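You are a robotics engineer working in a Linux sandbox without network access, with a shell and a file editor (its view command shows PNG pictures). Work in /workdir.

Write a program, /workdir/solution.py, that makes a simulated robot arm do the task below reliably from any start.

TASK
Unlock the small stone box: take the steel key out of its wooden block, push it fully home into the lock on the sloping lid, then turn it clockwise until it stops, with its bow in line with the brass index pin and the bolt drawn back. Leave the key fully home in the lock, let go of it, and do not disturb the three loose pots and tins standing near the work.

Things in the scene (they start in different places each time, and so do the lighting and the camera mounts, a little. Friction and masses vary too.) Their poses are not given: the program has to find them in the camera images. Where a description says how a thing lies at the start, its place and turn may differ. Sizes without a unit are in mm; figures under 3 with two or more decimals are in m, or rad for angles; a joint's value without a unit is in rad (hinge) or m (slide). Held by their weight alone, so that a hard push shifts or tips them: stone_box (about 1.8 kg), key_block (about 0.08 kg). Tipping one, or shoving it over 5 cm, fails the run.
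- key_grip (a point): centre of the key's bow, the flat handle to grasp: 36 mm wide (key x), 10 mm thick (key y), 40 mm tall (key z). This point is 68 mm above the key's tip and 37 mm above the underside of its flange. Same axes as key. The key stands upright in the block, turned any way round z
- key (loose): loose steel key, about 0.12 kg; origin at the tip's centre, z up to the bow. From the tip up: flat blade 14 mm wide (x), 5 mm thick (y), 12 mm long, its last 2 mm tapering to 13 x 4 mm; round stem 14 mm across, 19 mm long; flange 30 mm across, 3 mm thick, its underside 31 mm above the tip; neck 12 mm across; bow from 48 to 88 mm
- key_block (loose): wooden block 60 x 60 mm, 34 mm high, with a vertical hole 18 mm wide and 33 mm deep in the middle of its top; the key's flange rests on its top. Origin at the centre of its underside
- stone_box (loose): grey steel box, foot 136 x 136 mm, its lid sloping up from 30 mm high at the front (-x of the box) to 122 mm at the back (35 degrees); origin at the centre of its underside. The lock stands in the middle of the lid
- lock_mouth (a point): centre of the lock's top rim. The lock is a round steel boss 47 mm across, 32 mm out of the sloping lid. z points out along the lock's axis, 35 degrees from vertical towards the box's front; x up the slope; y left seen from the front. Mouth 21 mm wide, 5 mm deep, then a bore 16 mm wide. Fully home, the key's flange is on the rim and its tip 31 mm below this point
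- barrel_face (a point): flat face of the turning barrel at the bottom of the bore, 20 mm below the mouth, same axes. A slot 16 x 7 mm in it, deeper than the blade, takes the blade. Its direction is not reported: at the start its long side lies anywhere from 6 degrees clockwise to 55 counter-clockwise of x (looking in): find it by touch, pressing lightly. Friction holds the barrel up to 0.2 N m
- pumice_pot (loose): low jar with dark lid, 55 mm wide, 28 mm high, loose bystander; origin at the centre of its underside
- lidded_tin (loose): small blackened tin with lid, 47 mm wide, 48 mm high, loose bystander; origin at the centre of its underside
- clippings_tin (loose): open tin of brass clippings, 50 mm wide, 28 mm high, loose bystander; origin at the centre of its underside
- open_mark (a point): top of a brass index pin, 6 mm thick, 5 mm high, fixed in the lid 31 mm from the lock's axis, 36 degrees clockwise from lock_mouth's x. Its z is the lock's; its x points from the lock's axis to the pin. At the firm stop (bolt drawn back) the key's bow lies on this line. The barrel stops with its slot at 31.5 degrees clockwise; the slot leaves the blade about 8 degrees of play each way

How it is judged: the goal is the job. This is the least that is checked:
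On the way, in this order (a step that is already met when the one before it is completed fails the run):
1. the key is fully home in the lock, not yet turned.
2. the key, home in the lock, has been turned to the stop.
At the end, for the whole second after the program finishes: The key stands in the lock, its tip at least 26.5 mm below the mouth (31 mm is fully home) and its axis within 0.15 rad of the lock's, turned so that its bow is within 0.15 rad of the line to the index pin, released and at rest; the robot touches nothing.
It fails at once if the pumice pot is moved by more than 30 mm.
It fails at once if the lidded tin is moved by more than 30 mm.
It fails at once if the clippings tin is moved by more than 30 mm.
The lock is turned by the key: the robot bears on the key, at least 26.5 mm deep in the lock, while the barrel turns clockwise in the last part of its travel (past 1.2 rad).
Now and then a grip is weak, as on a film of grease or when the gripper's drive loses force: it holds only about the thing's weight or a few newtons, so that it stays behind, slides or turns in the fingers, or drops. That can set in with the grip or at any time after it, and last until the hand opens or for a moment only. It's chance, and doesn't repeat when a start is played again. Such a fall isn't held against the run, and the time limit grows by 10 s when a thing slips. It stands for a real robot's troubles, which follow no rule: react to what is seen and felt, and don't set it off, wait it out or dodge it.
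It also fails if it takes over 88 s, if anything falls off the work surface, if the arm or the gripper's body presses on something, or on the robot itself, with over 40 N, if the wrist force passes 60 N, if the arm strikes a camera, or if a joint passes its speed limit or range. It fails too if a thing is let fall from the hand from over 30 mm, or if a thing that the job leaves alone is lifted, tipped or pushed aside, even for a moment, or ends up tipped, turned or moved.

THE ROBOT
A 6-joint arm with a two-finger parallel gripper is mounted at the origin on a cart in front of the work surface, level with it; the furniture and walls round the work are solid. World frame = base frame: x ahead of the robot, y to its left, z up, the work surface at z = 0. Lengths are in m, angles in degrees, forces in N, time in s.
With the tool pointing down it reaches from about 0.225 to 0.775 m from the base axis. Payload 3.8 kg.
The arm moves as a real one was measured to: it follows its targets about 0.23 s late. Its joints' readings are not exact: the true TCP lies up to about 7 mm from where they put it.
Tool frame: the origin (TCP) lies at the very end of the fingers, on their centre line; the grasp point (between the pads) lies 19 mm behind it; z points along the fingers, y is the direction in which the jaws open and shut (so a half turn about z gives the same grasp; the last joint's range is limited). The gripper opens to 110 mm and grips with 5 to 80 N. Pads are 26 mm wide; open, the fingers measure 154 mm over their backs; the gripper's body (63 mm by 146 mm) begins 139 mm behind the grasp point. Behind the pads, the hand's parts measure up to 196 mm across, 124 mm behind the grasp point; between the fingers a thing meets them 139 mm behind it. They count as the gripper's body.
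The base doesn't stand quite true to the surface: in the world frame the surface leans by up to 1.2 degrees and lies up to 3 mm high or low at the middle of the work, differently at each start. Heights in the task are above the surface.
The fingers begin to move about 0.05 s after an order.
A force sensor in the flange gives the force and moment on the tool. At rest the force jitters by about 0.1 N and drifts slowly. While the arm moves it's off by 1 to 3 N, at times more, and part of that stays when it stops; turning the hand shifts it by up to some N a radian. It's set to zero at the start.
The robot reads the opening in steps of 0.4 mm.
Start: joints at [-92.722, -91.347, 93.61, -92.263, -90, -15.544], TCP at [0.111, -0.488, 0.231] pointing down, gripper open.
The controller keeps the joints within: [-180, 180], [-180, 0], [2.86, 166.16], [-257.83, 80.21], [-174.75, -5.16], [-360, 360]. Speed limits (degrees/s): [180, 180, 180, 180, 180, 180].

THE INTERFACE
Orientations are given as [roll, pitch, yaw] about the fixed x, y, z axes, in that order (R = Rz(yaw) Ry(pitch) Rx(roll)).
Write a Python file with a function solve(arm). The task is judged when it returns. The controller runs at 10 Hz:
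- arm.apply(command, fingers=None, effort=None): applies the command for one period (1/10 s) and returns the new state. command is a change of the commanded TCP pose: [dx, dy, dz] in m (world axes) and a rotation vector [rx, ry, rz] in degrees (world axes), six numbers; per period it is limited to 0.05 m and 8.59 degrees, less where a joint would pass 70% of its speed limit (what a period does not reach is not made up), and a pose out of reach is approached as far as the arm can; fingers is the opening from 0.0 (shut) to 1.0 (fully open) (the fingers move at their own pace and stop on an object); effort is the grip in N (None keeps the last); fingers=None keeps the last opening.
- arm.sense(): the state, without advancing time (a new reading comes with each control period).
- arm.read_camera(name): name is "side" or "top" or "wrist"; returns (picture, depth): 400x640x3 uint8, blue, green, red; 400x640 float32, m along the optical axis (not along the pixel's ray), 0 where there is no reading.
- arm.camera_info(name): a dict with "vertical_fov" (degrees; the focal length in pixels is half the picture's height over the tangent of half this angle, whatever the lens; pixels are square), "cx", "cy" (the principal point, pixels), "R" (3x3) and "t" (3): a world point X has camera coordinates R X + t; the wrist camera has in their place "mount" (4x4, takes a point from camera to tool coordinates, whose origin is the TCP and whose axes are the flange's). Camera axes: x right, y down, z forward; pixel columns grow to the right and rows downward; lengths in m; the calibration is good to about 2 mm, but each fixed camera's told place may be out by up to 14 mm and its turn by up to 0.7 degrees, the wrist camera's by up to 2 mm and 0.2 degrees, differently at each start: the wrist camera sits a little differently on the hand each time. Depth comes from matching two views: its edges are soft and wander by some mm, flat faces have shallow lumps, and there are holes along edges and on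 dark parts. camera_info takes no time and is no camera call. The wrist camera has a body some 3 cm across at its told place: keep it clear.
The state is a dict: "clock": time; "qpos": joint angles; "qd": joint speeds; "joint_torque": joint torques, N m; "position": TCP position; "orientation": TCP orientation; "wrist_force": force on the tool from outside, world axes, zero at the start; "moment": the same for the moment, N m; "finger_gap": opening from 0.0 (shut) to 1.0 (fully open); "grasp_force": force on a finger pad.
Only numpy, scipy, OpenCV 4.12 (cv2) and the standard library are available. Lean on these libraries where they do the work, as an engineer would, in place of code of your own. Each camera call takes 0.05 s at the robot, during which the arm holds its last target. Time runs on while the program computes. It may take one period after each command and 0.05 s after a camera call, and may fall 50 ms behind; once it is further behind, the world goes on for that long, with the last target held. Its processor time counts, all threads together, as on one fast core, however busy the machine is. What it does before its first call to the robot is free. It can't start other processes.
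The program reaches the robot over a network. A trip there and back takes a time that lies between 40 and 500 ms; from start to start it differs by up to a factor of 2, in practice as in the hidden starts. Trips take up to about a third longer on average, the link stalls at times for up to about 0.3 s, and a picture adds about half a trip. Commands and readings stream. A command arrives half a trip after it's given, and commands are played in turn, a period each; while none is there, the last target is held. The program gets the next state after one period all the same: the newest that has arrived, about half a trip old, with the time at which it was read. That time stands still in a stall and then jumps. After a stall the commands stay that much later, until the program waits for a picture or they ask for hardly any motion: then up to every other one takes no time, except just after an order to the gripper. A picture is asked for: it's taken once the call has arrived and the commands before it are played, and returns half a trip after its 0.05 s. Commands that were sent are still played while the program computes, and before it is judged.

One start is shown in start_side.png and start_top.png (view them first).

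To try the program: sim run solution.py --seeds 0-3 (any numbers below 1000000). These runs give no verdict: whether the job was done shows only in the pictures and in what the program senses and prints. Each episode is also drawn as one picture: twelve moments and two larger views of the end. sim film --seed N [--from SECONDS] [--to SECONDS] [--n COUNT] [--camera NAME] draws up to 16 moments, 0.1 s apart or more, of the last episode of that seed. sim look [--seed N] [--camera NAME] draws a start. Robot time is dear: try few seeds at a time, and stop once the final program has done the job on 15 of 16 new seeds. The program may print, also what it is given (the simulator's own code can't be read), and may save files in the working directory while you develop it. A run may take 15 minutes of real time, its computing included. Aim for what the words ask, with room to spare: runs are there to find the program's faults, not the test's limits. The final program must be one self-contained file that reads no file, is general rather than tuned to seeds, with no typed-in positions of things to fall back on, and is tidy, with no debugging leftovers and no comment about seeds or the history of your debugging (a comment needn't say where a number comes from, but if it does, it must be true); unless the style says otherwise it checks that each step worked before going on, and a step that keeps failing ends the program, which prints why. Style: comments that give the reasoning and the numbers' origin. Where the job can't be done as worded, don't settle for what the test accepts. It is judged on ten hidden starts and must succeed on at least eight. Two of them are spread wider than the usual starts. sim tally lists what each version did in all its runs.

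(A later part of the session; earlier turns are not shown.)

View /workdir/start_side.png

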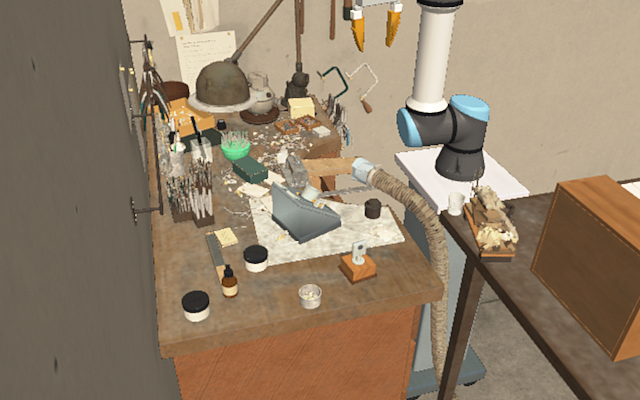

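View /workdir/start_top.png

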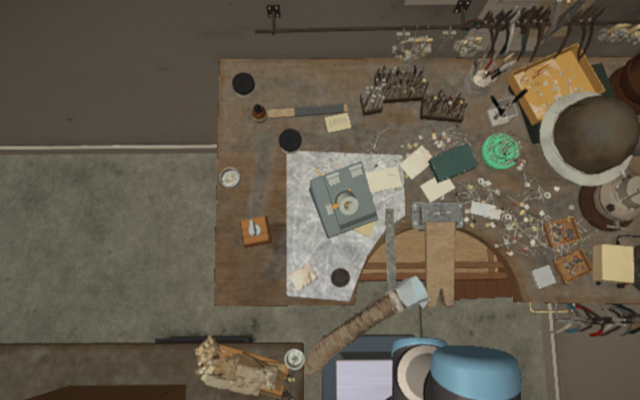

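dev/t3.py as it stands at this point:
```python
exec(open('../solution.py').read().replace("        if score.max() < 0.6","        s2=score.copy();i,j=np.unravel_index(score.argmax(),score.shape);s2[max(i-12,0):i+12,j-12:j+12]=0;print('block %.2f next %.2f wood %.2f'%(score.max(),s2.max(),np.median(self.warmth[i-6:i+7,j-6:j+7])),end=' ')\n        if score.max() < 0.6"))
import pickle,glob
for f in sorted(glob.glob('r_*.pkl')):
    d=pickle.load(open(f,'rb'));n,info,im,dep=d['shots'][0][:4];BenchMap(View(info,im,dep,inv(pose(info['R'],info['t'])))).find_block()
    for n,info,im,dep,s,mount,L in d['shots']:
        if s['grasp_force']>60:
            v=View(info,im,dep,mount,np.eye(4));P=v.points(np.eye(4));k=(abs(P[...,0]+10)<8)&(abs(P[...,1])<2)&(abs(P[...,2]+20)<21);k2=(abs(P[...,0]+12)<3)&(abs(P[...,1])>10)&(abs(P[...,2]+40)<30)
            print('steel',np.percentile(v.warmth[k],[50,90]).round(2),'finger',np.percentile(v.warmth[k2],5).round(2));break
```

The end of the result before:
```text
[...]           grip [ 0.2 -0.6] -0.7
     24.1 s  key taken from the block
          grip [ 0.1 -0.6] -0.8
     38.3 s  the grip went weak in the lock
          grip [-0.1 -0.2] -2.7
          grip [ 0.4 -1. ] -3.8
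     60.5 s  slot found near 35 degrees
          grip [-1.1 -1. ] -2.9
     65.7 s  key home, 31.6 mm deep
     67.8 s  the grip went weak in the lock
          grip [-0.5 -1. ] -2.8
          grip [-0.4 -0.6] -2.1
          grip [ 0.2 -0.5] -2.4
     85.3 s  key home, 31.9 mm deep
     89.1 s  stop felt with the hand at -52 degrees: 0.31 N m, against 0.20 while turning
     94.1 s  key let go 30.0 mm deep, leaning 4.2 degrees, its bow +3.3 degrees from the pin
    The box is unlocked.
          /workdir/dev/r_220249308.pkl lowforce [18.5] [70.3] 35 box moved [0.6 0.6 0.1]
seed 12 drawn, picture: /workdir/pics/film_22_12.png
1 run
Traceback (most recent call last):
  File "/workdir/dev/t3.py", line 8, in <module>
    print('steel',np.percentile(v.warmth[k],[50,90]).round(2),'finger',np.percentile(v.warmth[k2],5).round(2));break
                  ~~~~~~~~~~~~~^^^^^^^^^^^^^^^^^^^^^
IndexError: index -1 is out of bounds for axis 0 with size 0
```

```bash
cd /workdir/dev; sed -i 's/(abs(P\[...,2\]+20)<21)/(abs(P[...,2]+20)<24)/; s/if s\[.grasp_force.\]>60:/if n=="wrist" and s["grasp_force"]>60:/; s/np.percentile(v.warmth\[k\],\[50,90\]).round(2)/k.any() and np.percentile(v.warmth[k],[50,90]).round(2)/; s/np.percentile(v.warmth\[k2\],5).round(2)/k2.any() and np.percentile(v.warmth[k2],5).round(2)/' t3.py; python3 t3.py
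```

```text
block 1.31 next 0.82 wood 0.45 steel False finger False
block 1.29 next 0.62 wood 0.45 steel False finger False
block 1.33 next 0.57 wood 0.39 steel False finger False
block 1.35 next 0.57 wood 0.36 steel False finger False
block 1.29 next 0.60 wood 0.41 steel False finger False
block 1.33 next 0.70 wood 0.40 steel False finger False
block 1.27 next 0.59 wood 0.34 steel False finger False
block 1.17 next 0.55 wood 0.37 steel False finger False
block 1.31 next 0.82 wood 0.42 steel False finger False
block 1.31 next 0.82 wood 0.45 steel False finger False
block 1.17 next 0.55 wood 0.37 steel False finger False
block 1.17 next 0.55 wood 0.37 steel False finger False
block 1.27 next 0.59 wood 0.34 steel False finger False
block 1.27 next 0.59 wood 0.34 steel False finger False
block 1.29 next 0.60 wood 0.41 steel False finger False
block 1.31 next 0.82 wood 0.46 steel False finger False
block 1.32 next 0.59 wood 0.41 steel False finger False
```

```bash
cd /workdir/dev; sed -i 's/P=v.points(np.eye(4));/P=v.points(np.eye(4))*1e3;/' t3.py; python3 t3.py | cut -c31- | sort -u; cd ..; sim run solution.py --seeds 100-107
```

```text
 steel [-0.02  0.05] finger -0.01
 steel [-0.02  0.05] finger -0.02
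 steel [-0.03  0.05] finger 0.48
 steel [-0.03  0.06] finger 0.49
 steel [-0.04  0.05] finger 0.49
 steel [-0.04  0.06] finger 0.47
 steel [-0.04  0.07] finger 0.37
 steel [-0.04  0.08] finger 0.43
 steel [-0.06  0.07] finger -0.08
 steel [0.01 0.06] finger 0.51
 steel [0.03 0.06] finger 0.52
 steel [0.04 0.06] finger 0.51
 steel [0.06 0.07] finger 0.47
seed 100: ran (44.44 s, 0.16 s of it while the program computed)
  peaks (forces smoothed over 0.04 s; joint_speed as a share of its limit): {'wrist_N': 6.63, 'joint_speed': 0.35}
  printed:
     14.6 s  key taken from the block
     30.3 s  slot found near 9 degrees
     34.2 s  key home, 31.7 mm deep
     38.3 s  stop felt with the hand at -51 degrees: 0.34 N m, against 0.22 while turning
     43.0 s  key let go 29.7 mm deep, leaning 4.4 degrees, its bow +2.3 degrees from the pin
    The box is unlocked.
seed 101: ran (50.43 s, 0.18 s of it while the program computed)
  peaks (forces smoothed over 0.04 s; joint_speed as a share of its limit): {'wrist_N': 8.04, 'joint_speed': 0.35}
  printed:
     17.3 s  key taken from the block
     32.8 s  slot found near 20 degrees
     37.5 s  key home, 31.3 mm deep
     43.4 s  stop felt with the hand at -55 degrees: 0.32 N m, against 0.18 while turning
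     48.9 s  key let go 29.6 mm deep, leaning 5.2 degrees, its bow +3.6 degrees from the pin
    The box is unlocked.
seed 102: ran (43.68 s, 0.23 s of it while the program computed)
  peaks (forces smoothed over 0.04 s; joint_speed as a share of its limit): {'wrist_N': 6.15, 'joint_speed': 0.39}
  printed:
     13.6 s  key taken from the block
     27.2 s  slot found near 3 degrees
     33.5 s  key home, 31.6 mm deep
     37.6 s  stop felt with the hand at -53 degrees: 0.33 N m, against 0.23 while turning
     42.2 s  key let go 29.5 mm deep, leaning 4.4 degrees, its bow +3.0 degrees from the pin
    The box is unlocked.
seed 103: ran (58.53 s, 0.38 s of it while the program computed)
  peaks (forces smoothed over 0.04 s; joint_speed as a share of its limit): {'wrist_N': 6.3, 'joint_speed': 0.34}
  printed:
     15.9 s  the grip went weak; setting the key back
     23.9 s  key taken from the block
     41.7 s  slot found near 22 degrees
     46.4 s  key home, 31.9 mm deep
     52.0 s  stop felt with the hand at -55 degrees: 0.33 N m, against 0.23 while turning
     57.1 s  key let go 30.1 mm deep, leaning 4.3 degrees, its bow +3.9 degrees from the pin
    The box is unlocked.
seed 104: ran (45.33 s, 0.25 s of it while the program computed)
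  peaks (forces smoothed over 0.04 s; joint_speed as a share of its limit): {'wrist_N': 5.73, 'joint_speed': 0.49}
  printed:
     14.1 s  key taken from the block
     27.8 s  slot found near 3 degrees
     35.1 s  key home, 32.2 mm deep
     39.3 s  stop felt with the hand at -53 degrees: 0.32 N m, against 0.22 while turning
     43.9 s  key let go 29.8 mm deep, leaning 4.1 degrees, its bow +3.8 degrees from the pin
    The box is unlocked.
seed 105: ran (50.44 s, 0.18 s of it while the program computed)
  peaks (forces smoothed over 0.04 s; joint_speed as a share of its limit): {'wrist_N': 7.57, 'joint_speed': 0.44}
  printed:
     15.9 s  key taken from the block
     33.9 s  slot found near 39 degrees
     38.6 s  key home, 31.5 mm deep
     44.3 s  stop felt with the hand at -53 degrees: 0.36 N m, against 0.25 while turning
     48.9 s  key let go 29.7 mm deep, leaning 4.2 degrees, its bow +2.3 degrees from the pin
    The box is unlocked.
seed 106: ran (46.48 s, 0.12 s of it while the program computed)
  peaks (forces smoothed over 0.04 s; joint_speed as a share of its limit): {'wrist_N': 6.52, 'joint_speed': 0.43}
  printed:
     15.2 s  key taken from the block
     29.6 s  slot found near 3 degrees
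     36.4 s  key home, 31.7 mm deep
     40.3 s  stop felt with the hand at -51 degrees: 0.33 N m, against 0.22 while turning
     45.0 s  key let go 29.8 mm deep, leaning 4.3 degrees, its bow +2.7 degrees from the pin
    The box is unlocked.
seed 107: ran (49.47 s, 0.19 s of it while the program computed)
  peaks (forces smoothed over 0.04 s; joint_speed as a share of its limit): {'wrist_N': 7.55, 'joint_speed': 0.41}
  printed:
     14.4 s  key taken from the block
     33.3 s  slot found near 47 degrees
     37.8 s  key home, 31.7 mm deep
     43.4 s  stop felt with the hand at -52 degrees: 0.33 N m, against 0.23 while turning
     48.0 s  key let go 29.7 mm deep, leaning 4.7 degrees, its bow +3.6 degrees from the pin
    The box is unlocked.
seed 100 drawn, picture: /workdir/pics/film_30_100.png
seed 101 drawn, picture: /workdir/pics/film_30_101.png
seed 102 drawn, picture: /workdir/pics/film_30_102.png
seed 103 drawn, picture: /workdir/pics/film_30_103.png
seed 104 drawn, picture: /workdir/pics/film_30_104.png
seed 105 drawn, picture: /workdir/pics/film_30_105.png
seed 106 drawn, picture: /workdir/pics/film_30_106.png
seed 107 drawn, picture: /workdir/pics/film_30_107.png
8 run
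```

```bash
cd /workdir; sim film --seed 105 --from 36 --to 50.4 --n 6 --camera wrist; python3 -c "
import cv2,numpy as np
im=[cv2.imread(f'pics/film_30_{s}.png') for s in range(100,108)]
t=[np.hstack([cv2.resize(np.vstack([i[:225,:300],i[450:675,900:]]),(300,450)),i[675:,100:500]]) for i in im]
cv2.imwrite('dev/m.png',np.vstack([np.hstack(t[k:k+2]) for k in (0,2,4,6)]))"; cp $(ls -t pics/part_* | head -1) dev/v.png
```

View /workdir/dev/m.png

View /workdir/dev/v.png

```text
picture: /workdir/pics/part_0_105.png
```

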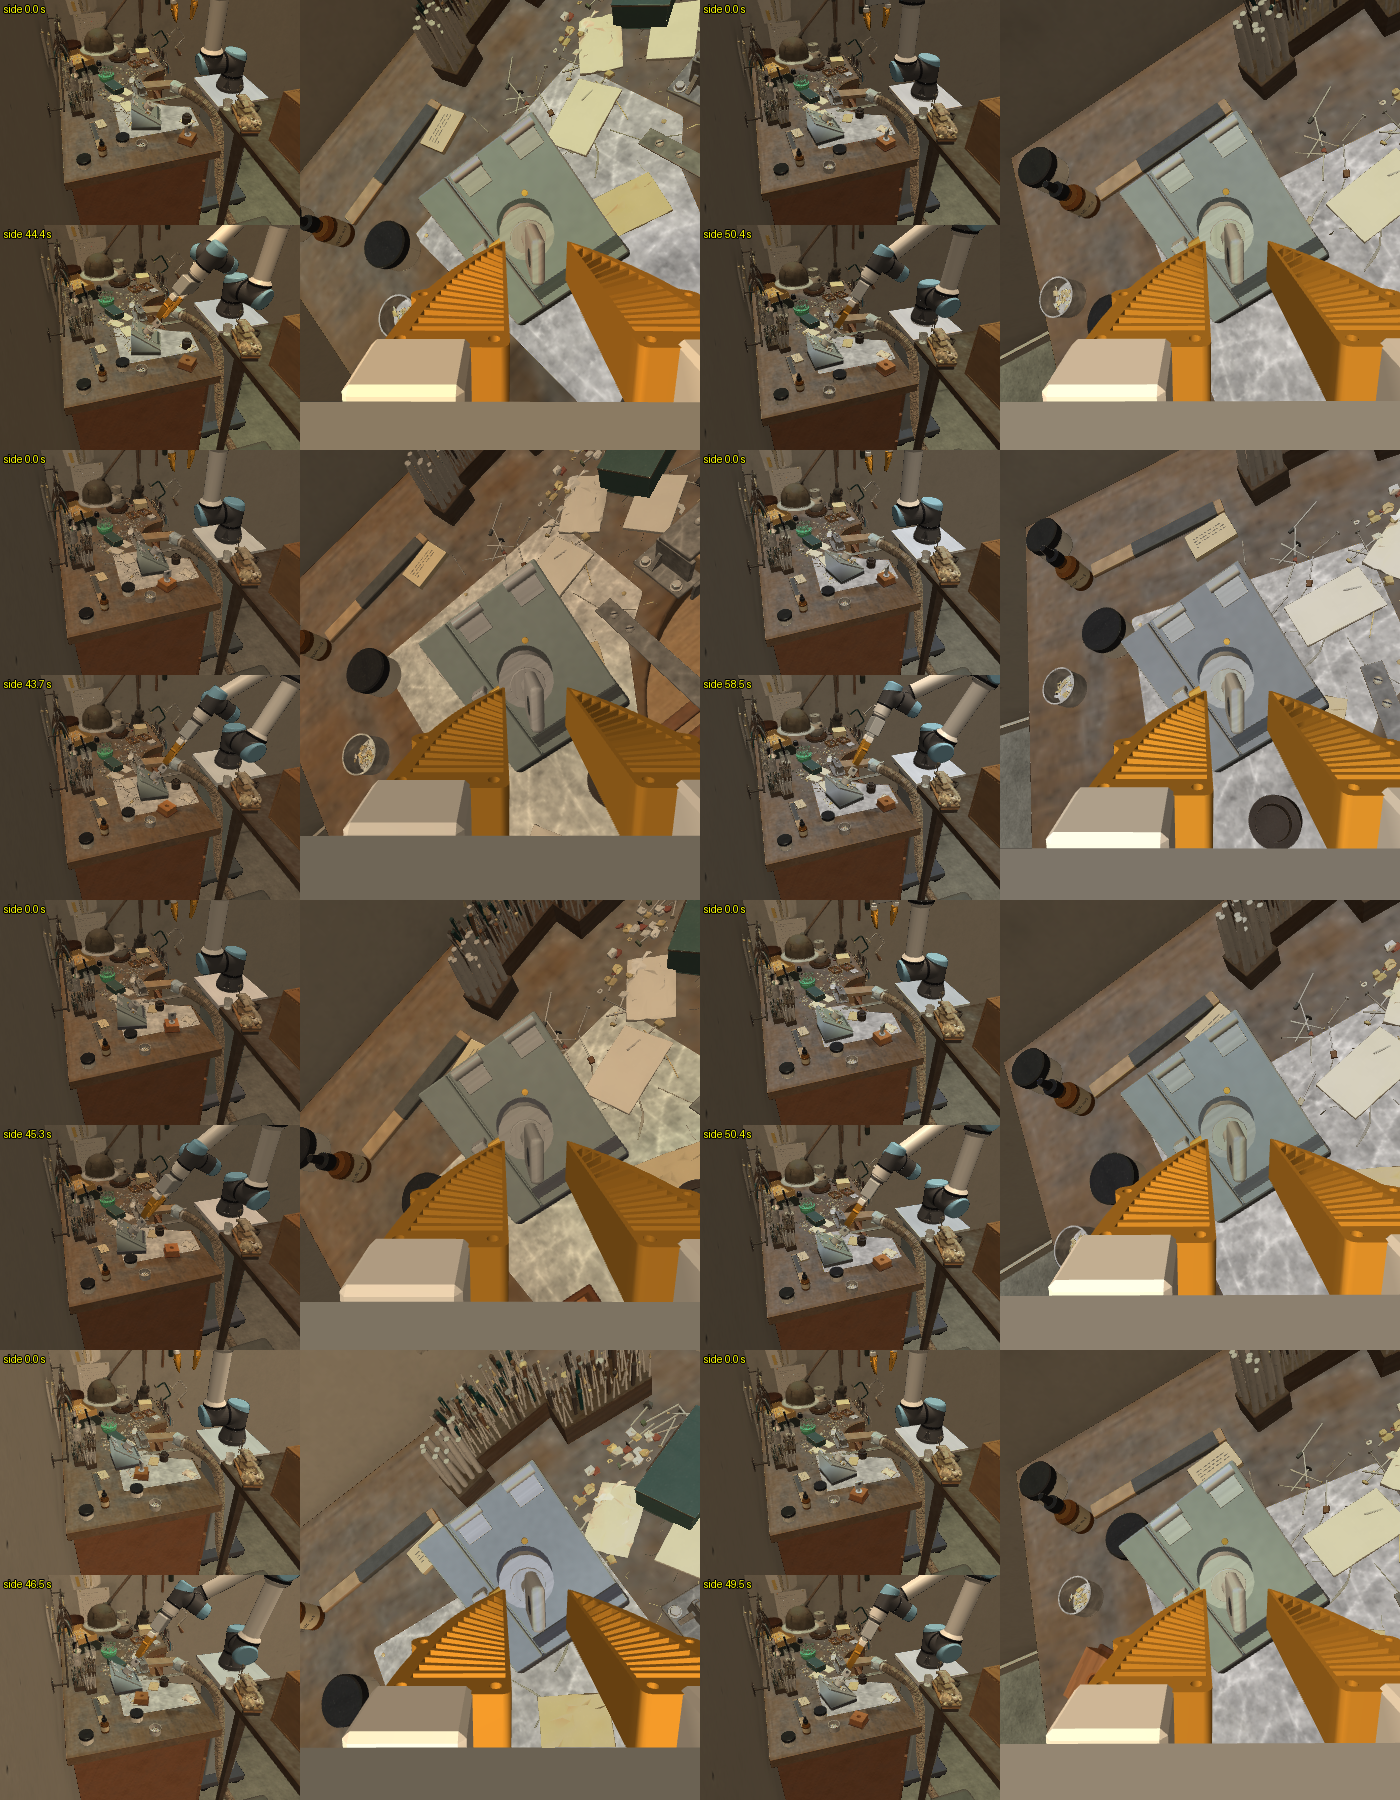

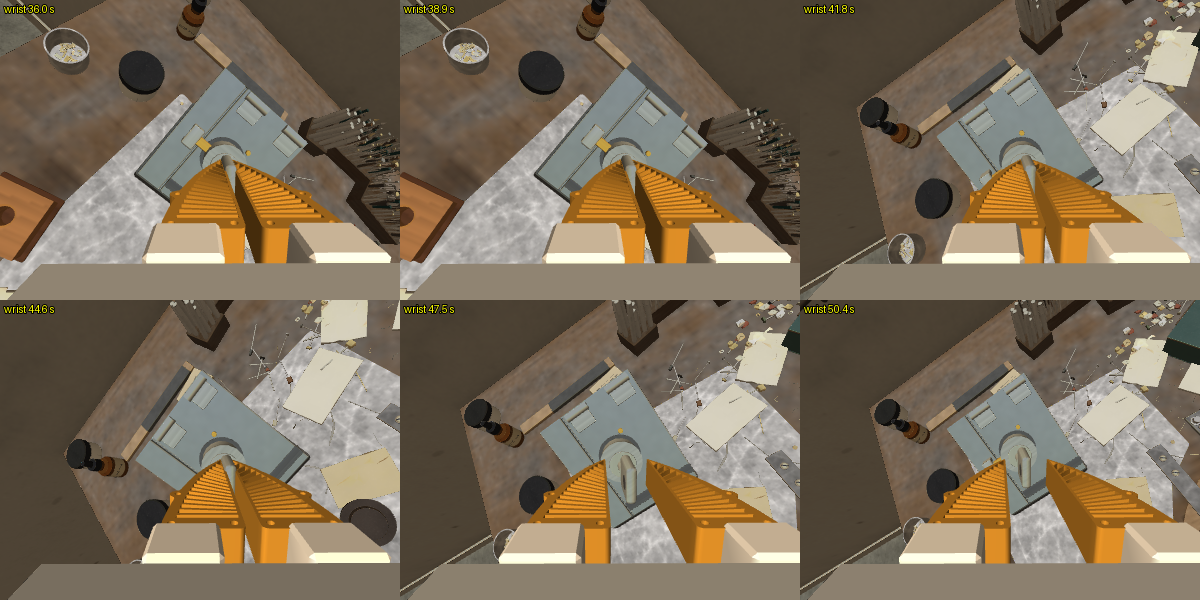

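```bash
cd /workdir; sim run solution.py --seeds 108-115 | grep -v drawn; python3 -c "
import cv2,numpy as np
im=[cv2.imread(__import__('glob').glob(f'pics/film_*_{s}.png')[0]) for s in range(108,116)]
t=[np.hstack([cv2.resize(np.vstack([i[:225,:300],i[450:675,900:]]),(300,450)),i[675:,100:500]]) for i in im]
cv2.imwrite('dev/m.png',np.vstack([np.hstack(t[k:k+2]) for k in (0,2,4,6)]))"; sim tally; grep -n -i "seed\|debug\|pickle\|open(" solution.py
```

View /workdir/dev/m.png

```text
seed 108: ran (46.47 s, 0.24 s of it while the program computed)
  peaks (forces smoothed over 0.04 s; joint_speed as a share of its limit): {'wrist_N': 7.11, 'joint_speed': 0.39}
  printed:
     14.4 s  key taken from the block
     30.6 s  slot found near 26 degrees
     35.1 s  key home, 31.7 mm deep
     40.2 s  stop felt with the hand at -52 degrees: 0.33 N m, against 0.22 while turning
     45.0 s  key let go 29.6 mm deep, leaning 4.2 degrees, its bow +3.5 degrees from the pin
    The box is unlocked.
seed 109: ran (43.72 s, 0.12 s of it while the program computed)
  peaks (forces smoothed over 0.04 s; joint_speed as a share of its limit): {'wrist_N': 6.35, 'joint_speed': 0.44}
  printed:
     14.6 s  key taken from the block
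     29.5 s  slot found near 9 degrees
     33.3 s  key home, 31.4 mm deep
     37.5 s  stop felt with the hand at -52 degrees: 0.34 N m, against 0.22 while turning
     42.2 s  key let go 29.7 mm deep, leaning 4.6 degrees, its bow +2.5 degrees from the pin
    The box is unlocked.
seed 110: ran (50.65 s, 0.33 s of it while the program computed)
  peaks (forces smoothed over 0.04 s; joint_speed as a share of its limit): {'wrist_N': 7.35, 'joint_speed': 0.31}
  printed:
     14.8 s  key taken from the block
     34.3 s  slot found near 42 degrees
     39.2 s  key home, 31.7 mm deep
     44.2 s  stop felt with the hand at -51 degrees: 0.38 N m, against 0.27 while turning
     49.2 s  key let go 29.8 mm deep, leaning 4.3 degrees, its bow +3.4 degrees from the pin
    The box is unlocked.
seed 111: ran (54.45 s, 0.37 s of it while the program computed)
  peaks (forces smoothed over 0.04 s; joint_speed as a share of its limit): {'wrist_N': 6.44, 'joint_speed': 0.32}
  printed:
     17.4 s  key taken from the block
     36.5 s  slot found near 43 degrees
     41.6 s  key home, 31.5 mm deep
     47.6 s  stop felt with the hand at -53 degrees: 0.32 N m, against 0.22 while turning
     53.0 s  key let go 29.6 mm deep, leaning 4.6 degrees, its bow +4.5 degrees from the pin
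    The box is unlocked.
seed 112: ran (50.36 s, 0.19 s of it while the program computed)
  peaks (forces smoothed over 0.04 s; joint_speed as a share of its limit): {'wrist_N': 6.68, 'joint_speed': 0.31}
  printed:
     16.7 s  key taken from the block
     31.1 s  slot found near 3 degrees
     39.6 s  key home, 31.7 mm deep
     43.7 s  stop felt with the hand at -51 degrees: 0.32 N m, against 0.22 while turning
     48.9 s  key let go 30.1 mm deep, leaning 4.2 degrees, its bow +3.3 degrees from the pin
    The box is unlocked.
seed 113: ran (82.08 s, 0.55 s of it while the program computed)
  peaks (forces smoothed over 0.04 s; joint_speed as a share of its limit): {'wrist_N': 7.24, 'joint_speed': 0.3}
  printed:
     14.2 s  the grip went weak; setting the key back
     19.4 s  the grip went weak; setting the key back
     25.2 s  key taken from the block
     43.4 s  slot found near 31 degrees
     48.1 s  key home, 31.5 mm deep
     55.2 s  no firm stop was felt
     70.9 s  key home, 32.0 mm deep
     75.8 s  stop felt with the hand at -54 degrees: 0.30 N m, against 0.00 while turning
     80.7 s  key let go 29.9 mm deep, leaning 4.1 degrees, its bow +3.6 degrees from the pin
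    The box is unlocked.
seed 114: ran (50.15 s, 0.33 s of it while the program computed)
  peaks (forces smoothed over 0.04 s; joint_speed as a share of its limit): {'wrist_N': 7.6, 'joint_speed': 0.37}
  printed:
     16.6 s  key taken from the block
     34.1 s  slot found near 15 degrees
     38.6 s  key home, 31.9 mm deep
     43.8 s  stop felt with the hand at -54 degrees: 0.31 N m, against 0.18 while turning
     48.7 s  key let go 30.0 mm deep, leaning 4.5 degrees, its bow +4.8 degrees from the pin
    The box is unlocked.
seed 115: ran (49.44 s, 0.14 s of it while the program computed)
  peaks (forces smoothed over 0.04 s; joint_speed as a share of its limit): {'wrist_N': 5.86, 'joint_speed': 0.42}
  printed:
     16.1 s  key taken from the block
     33.3 s  slot found near 25 degrees
     38.0 s  key home, 31.5 mm deep
     43.1 s  stop felt with the hand at -53 degrees: 0.32 N m, against 0.22 while turning
     48.0 s  key let go 29.9 mm deep, leaning 4.4 degrees, its bow +5.2 degrees from the pin
    The box is unlocked.
8 run
versions 1-2: 3 runs
version 3, dev/p2.py: 1 runs, on seeds 2; peak wrist force 15 N, highest fall 48 mm, largest shift of a thing to be left alone 13 mm
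version 4, dev/p2.py: 1 runs, on seeds 1; peak wrist force 13 N, highest fall 0 mm, largest shift of a thing to be left alone 0 mm
version 5, dev/run.py: 3 runs, on seeds 2-4; peak wrist force 7 N, highest fall 1 mm, largest shift of a thing to be left alone 0 mm
version 6, dev/run.py: 6 runs, on seeds 5-10; peak wrist force 7 N, highest fall 2 mm, largest shift of a thing to be left alone 0 mm
version 7, dev/drop.py: 1 runs, on seeds 3; peak wrist force 31 N, highest fall 82 mm, largest shift of a thing to be left alone 51 mm
version 8, dev/drop.py: 1 runs, on seeds 9; peak wrist force 3 N, highest fall 106 mm, largest shift of a thing to be left alone 0 mm
version 9, dev/drop.py: 2 runs, on seeds 6,9; peak wrist force 24 N, highest fall 118 mm, largest shift of a thing to be left alone 53 mm
version 10, dev/drop.py: 1 runs, on seeds 6; peak wrist force 6 N, highest fall 52 mm, largest shift of a thing to be left alone 44 mm
version 11, dev/weak.py: 1 runs, on seeds 7; peak wrist force 6 N, highest fall 0 mm, largest shift of a thing to be left alone 0 mm
version 12, dev/weak.py: 1 runs, on seeds 11; peak wrist force 6 N, highest fall 0 mm, largest shift of a thing to be left alone 0 mm
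version 13, dev/weak.py: 1 runs, on seeds 12; peak wrist force 7 N, highest fall 1 mm, largest shift of a thing to be left alone 0 mm
version 14, solution.py as it stands: 16 runs, on seeds 100-115; peak wrist force 8 N, highest fall 1 mm, largest shift of a thing to be left alone 0 mm
651:    def open(self, gap=OPEN_GAP):
906:            robot.open()
1024:        self.robot.open(gap)
1085:            robot.open(EDGE_GAP)
```

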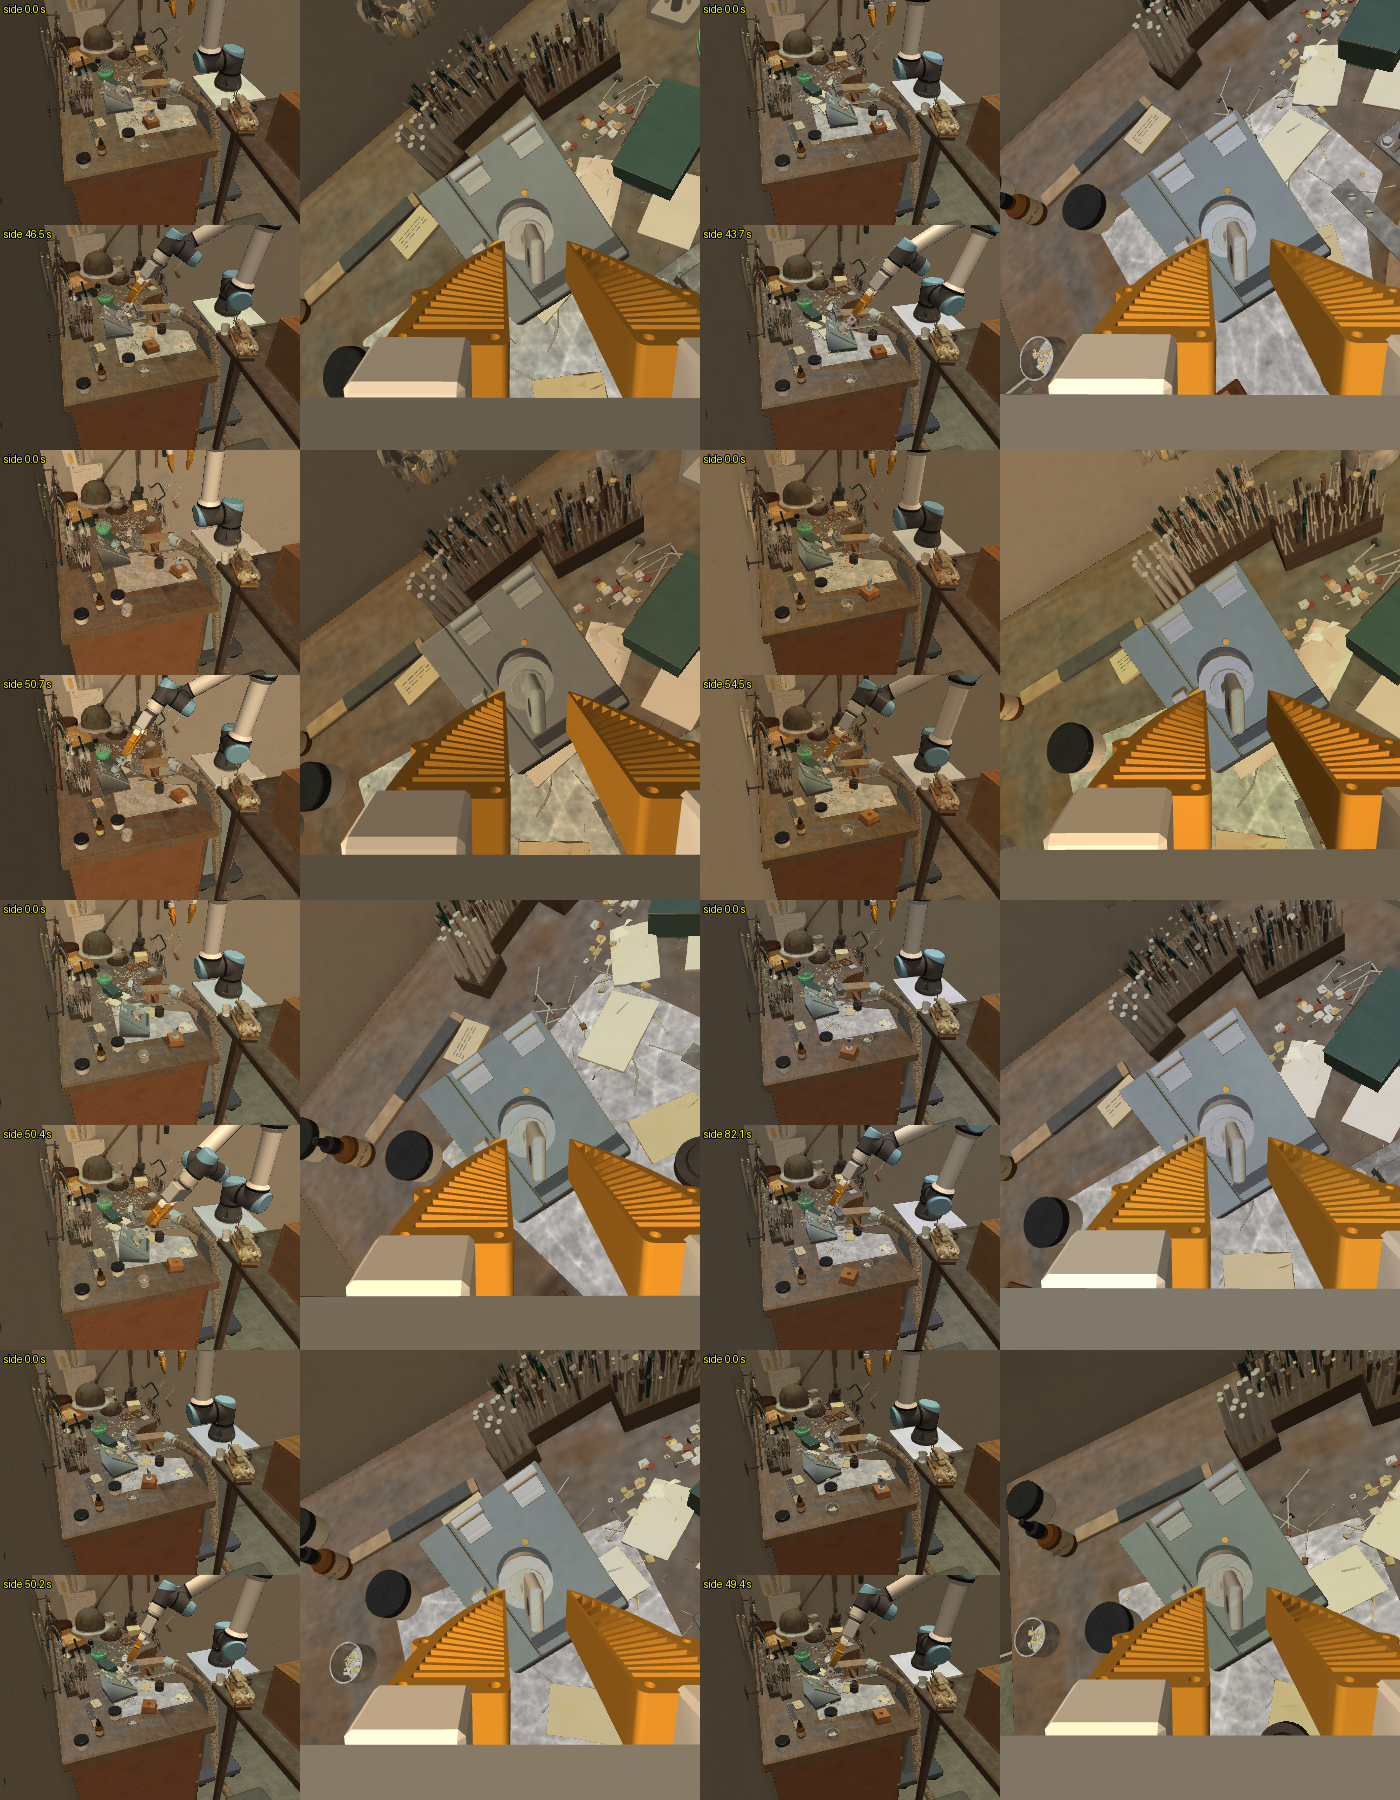

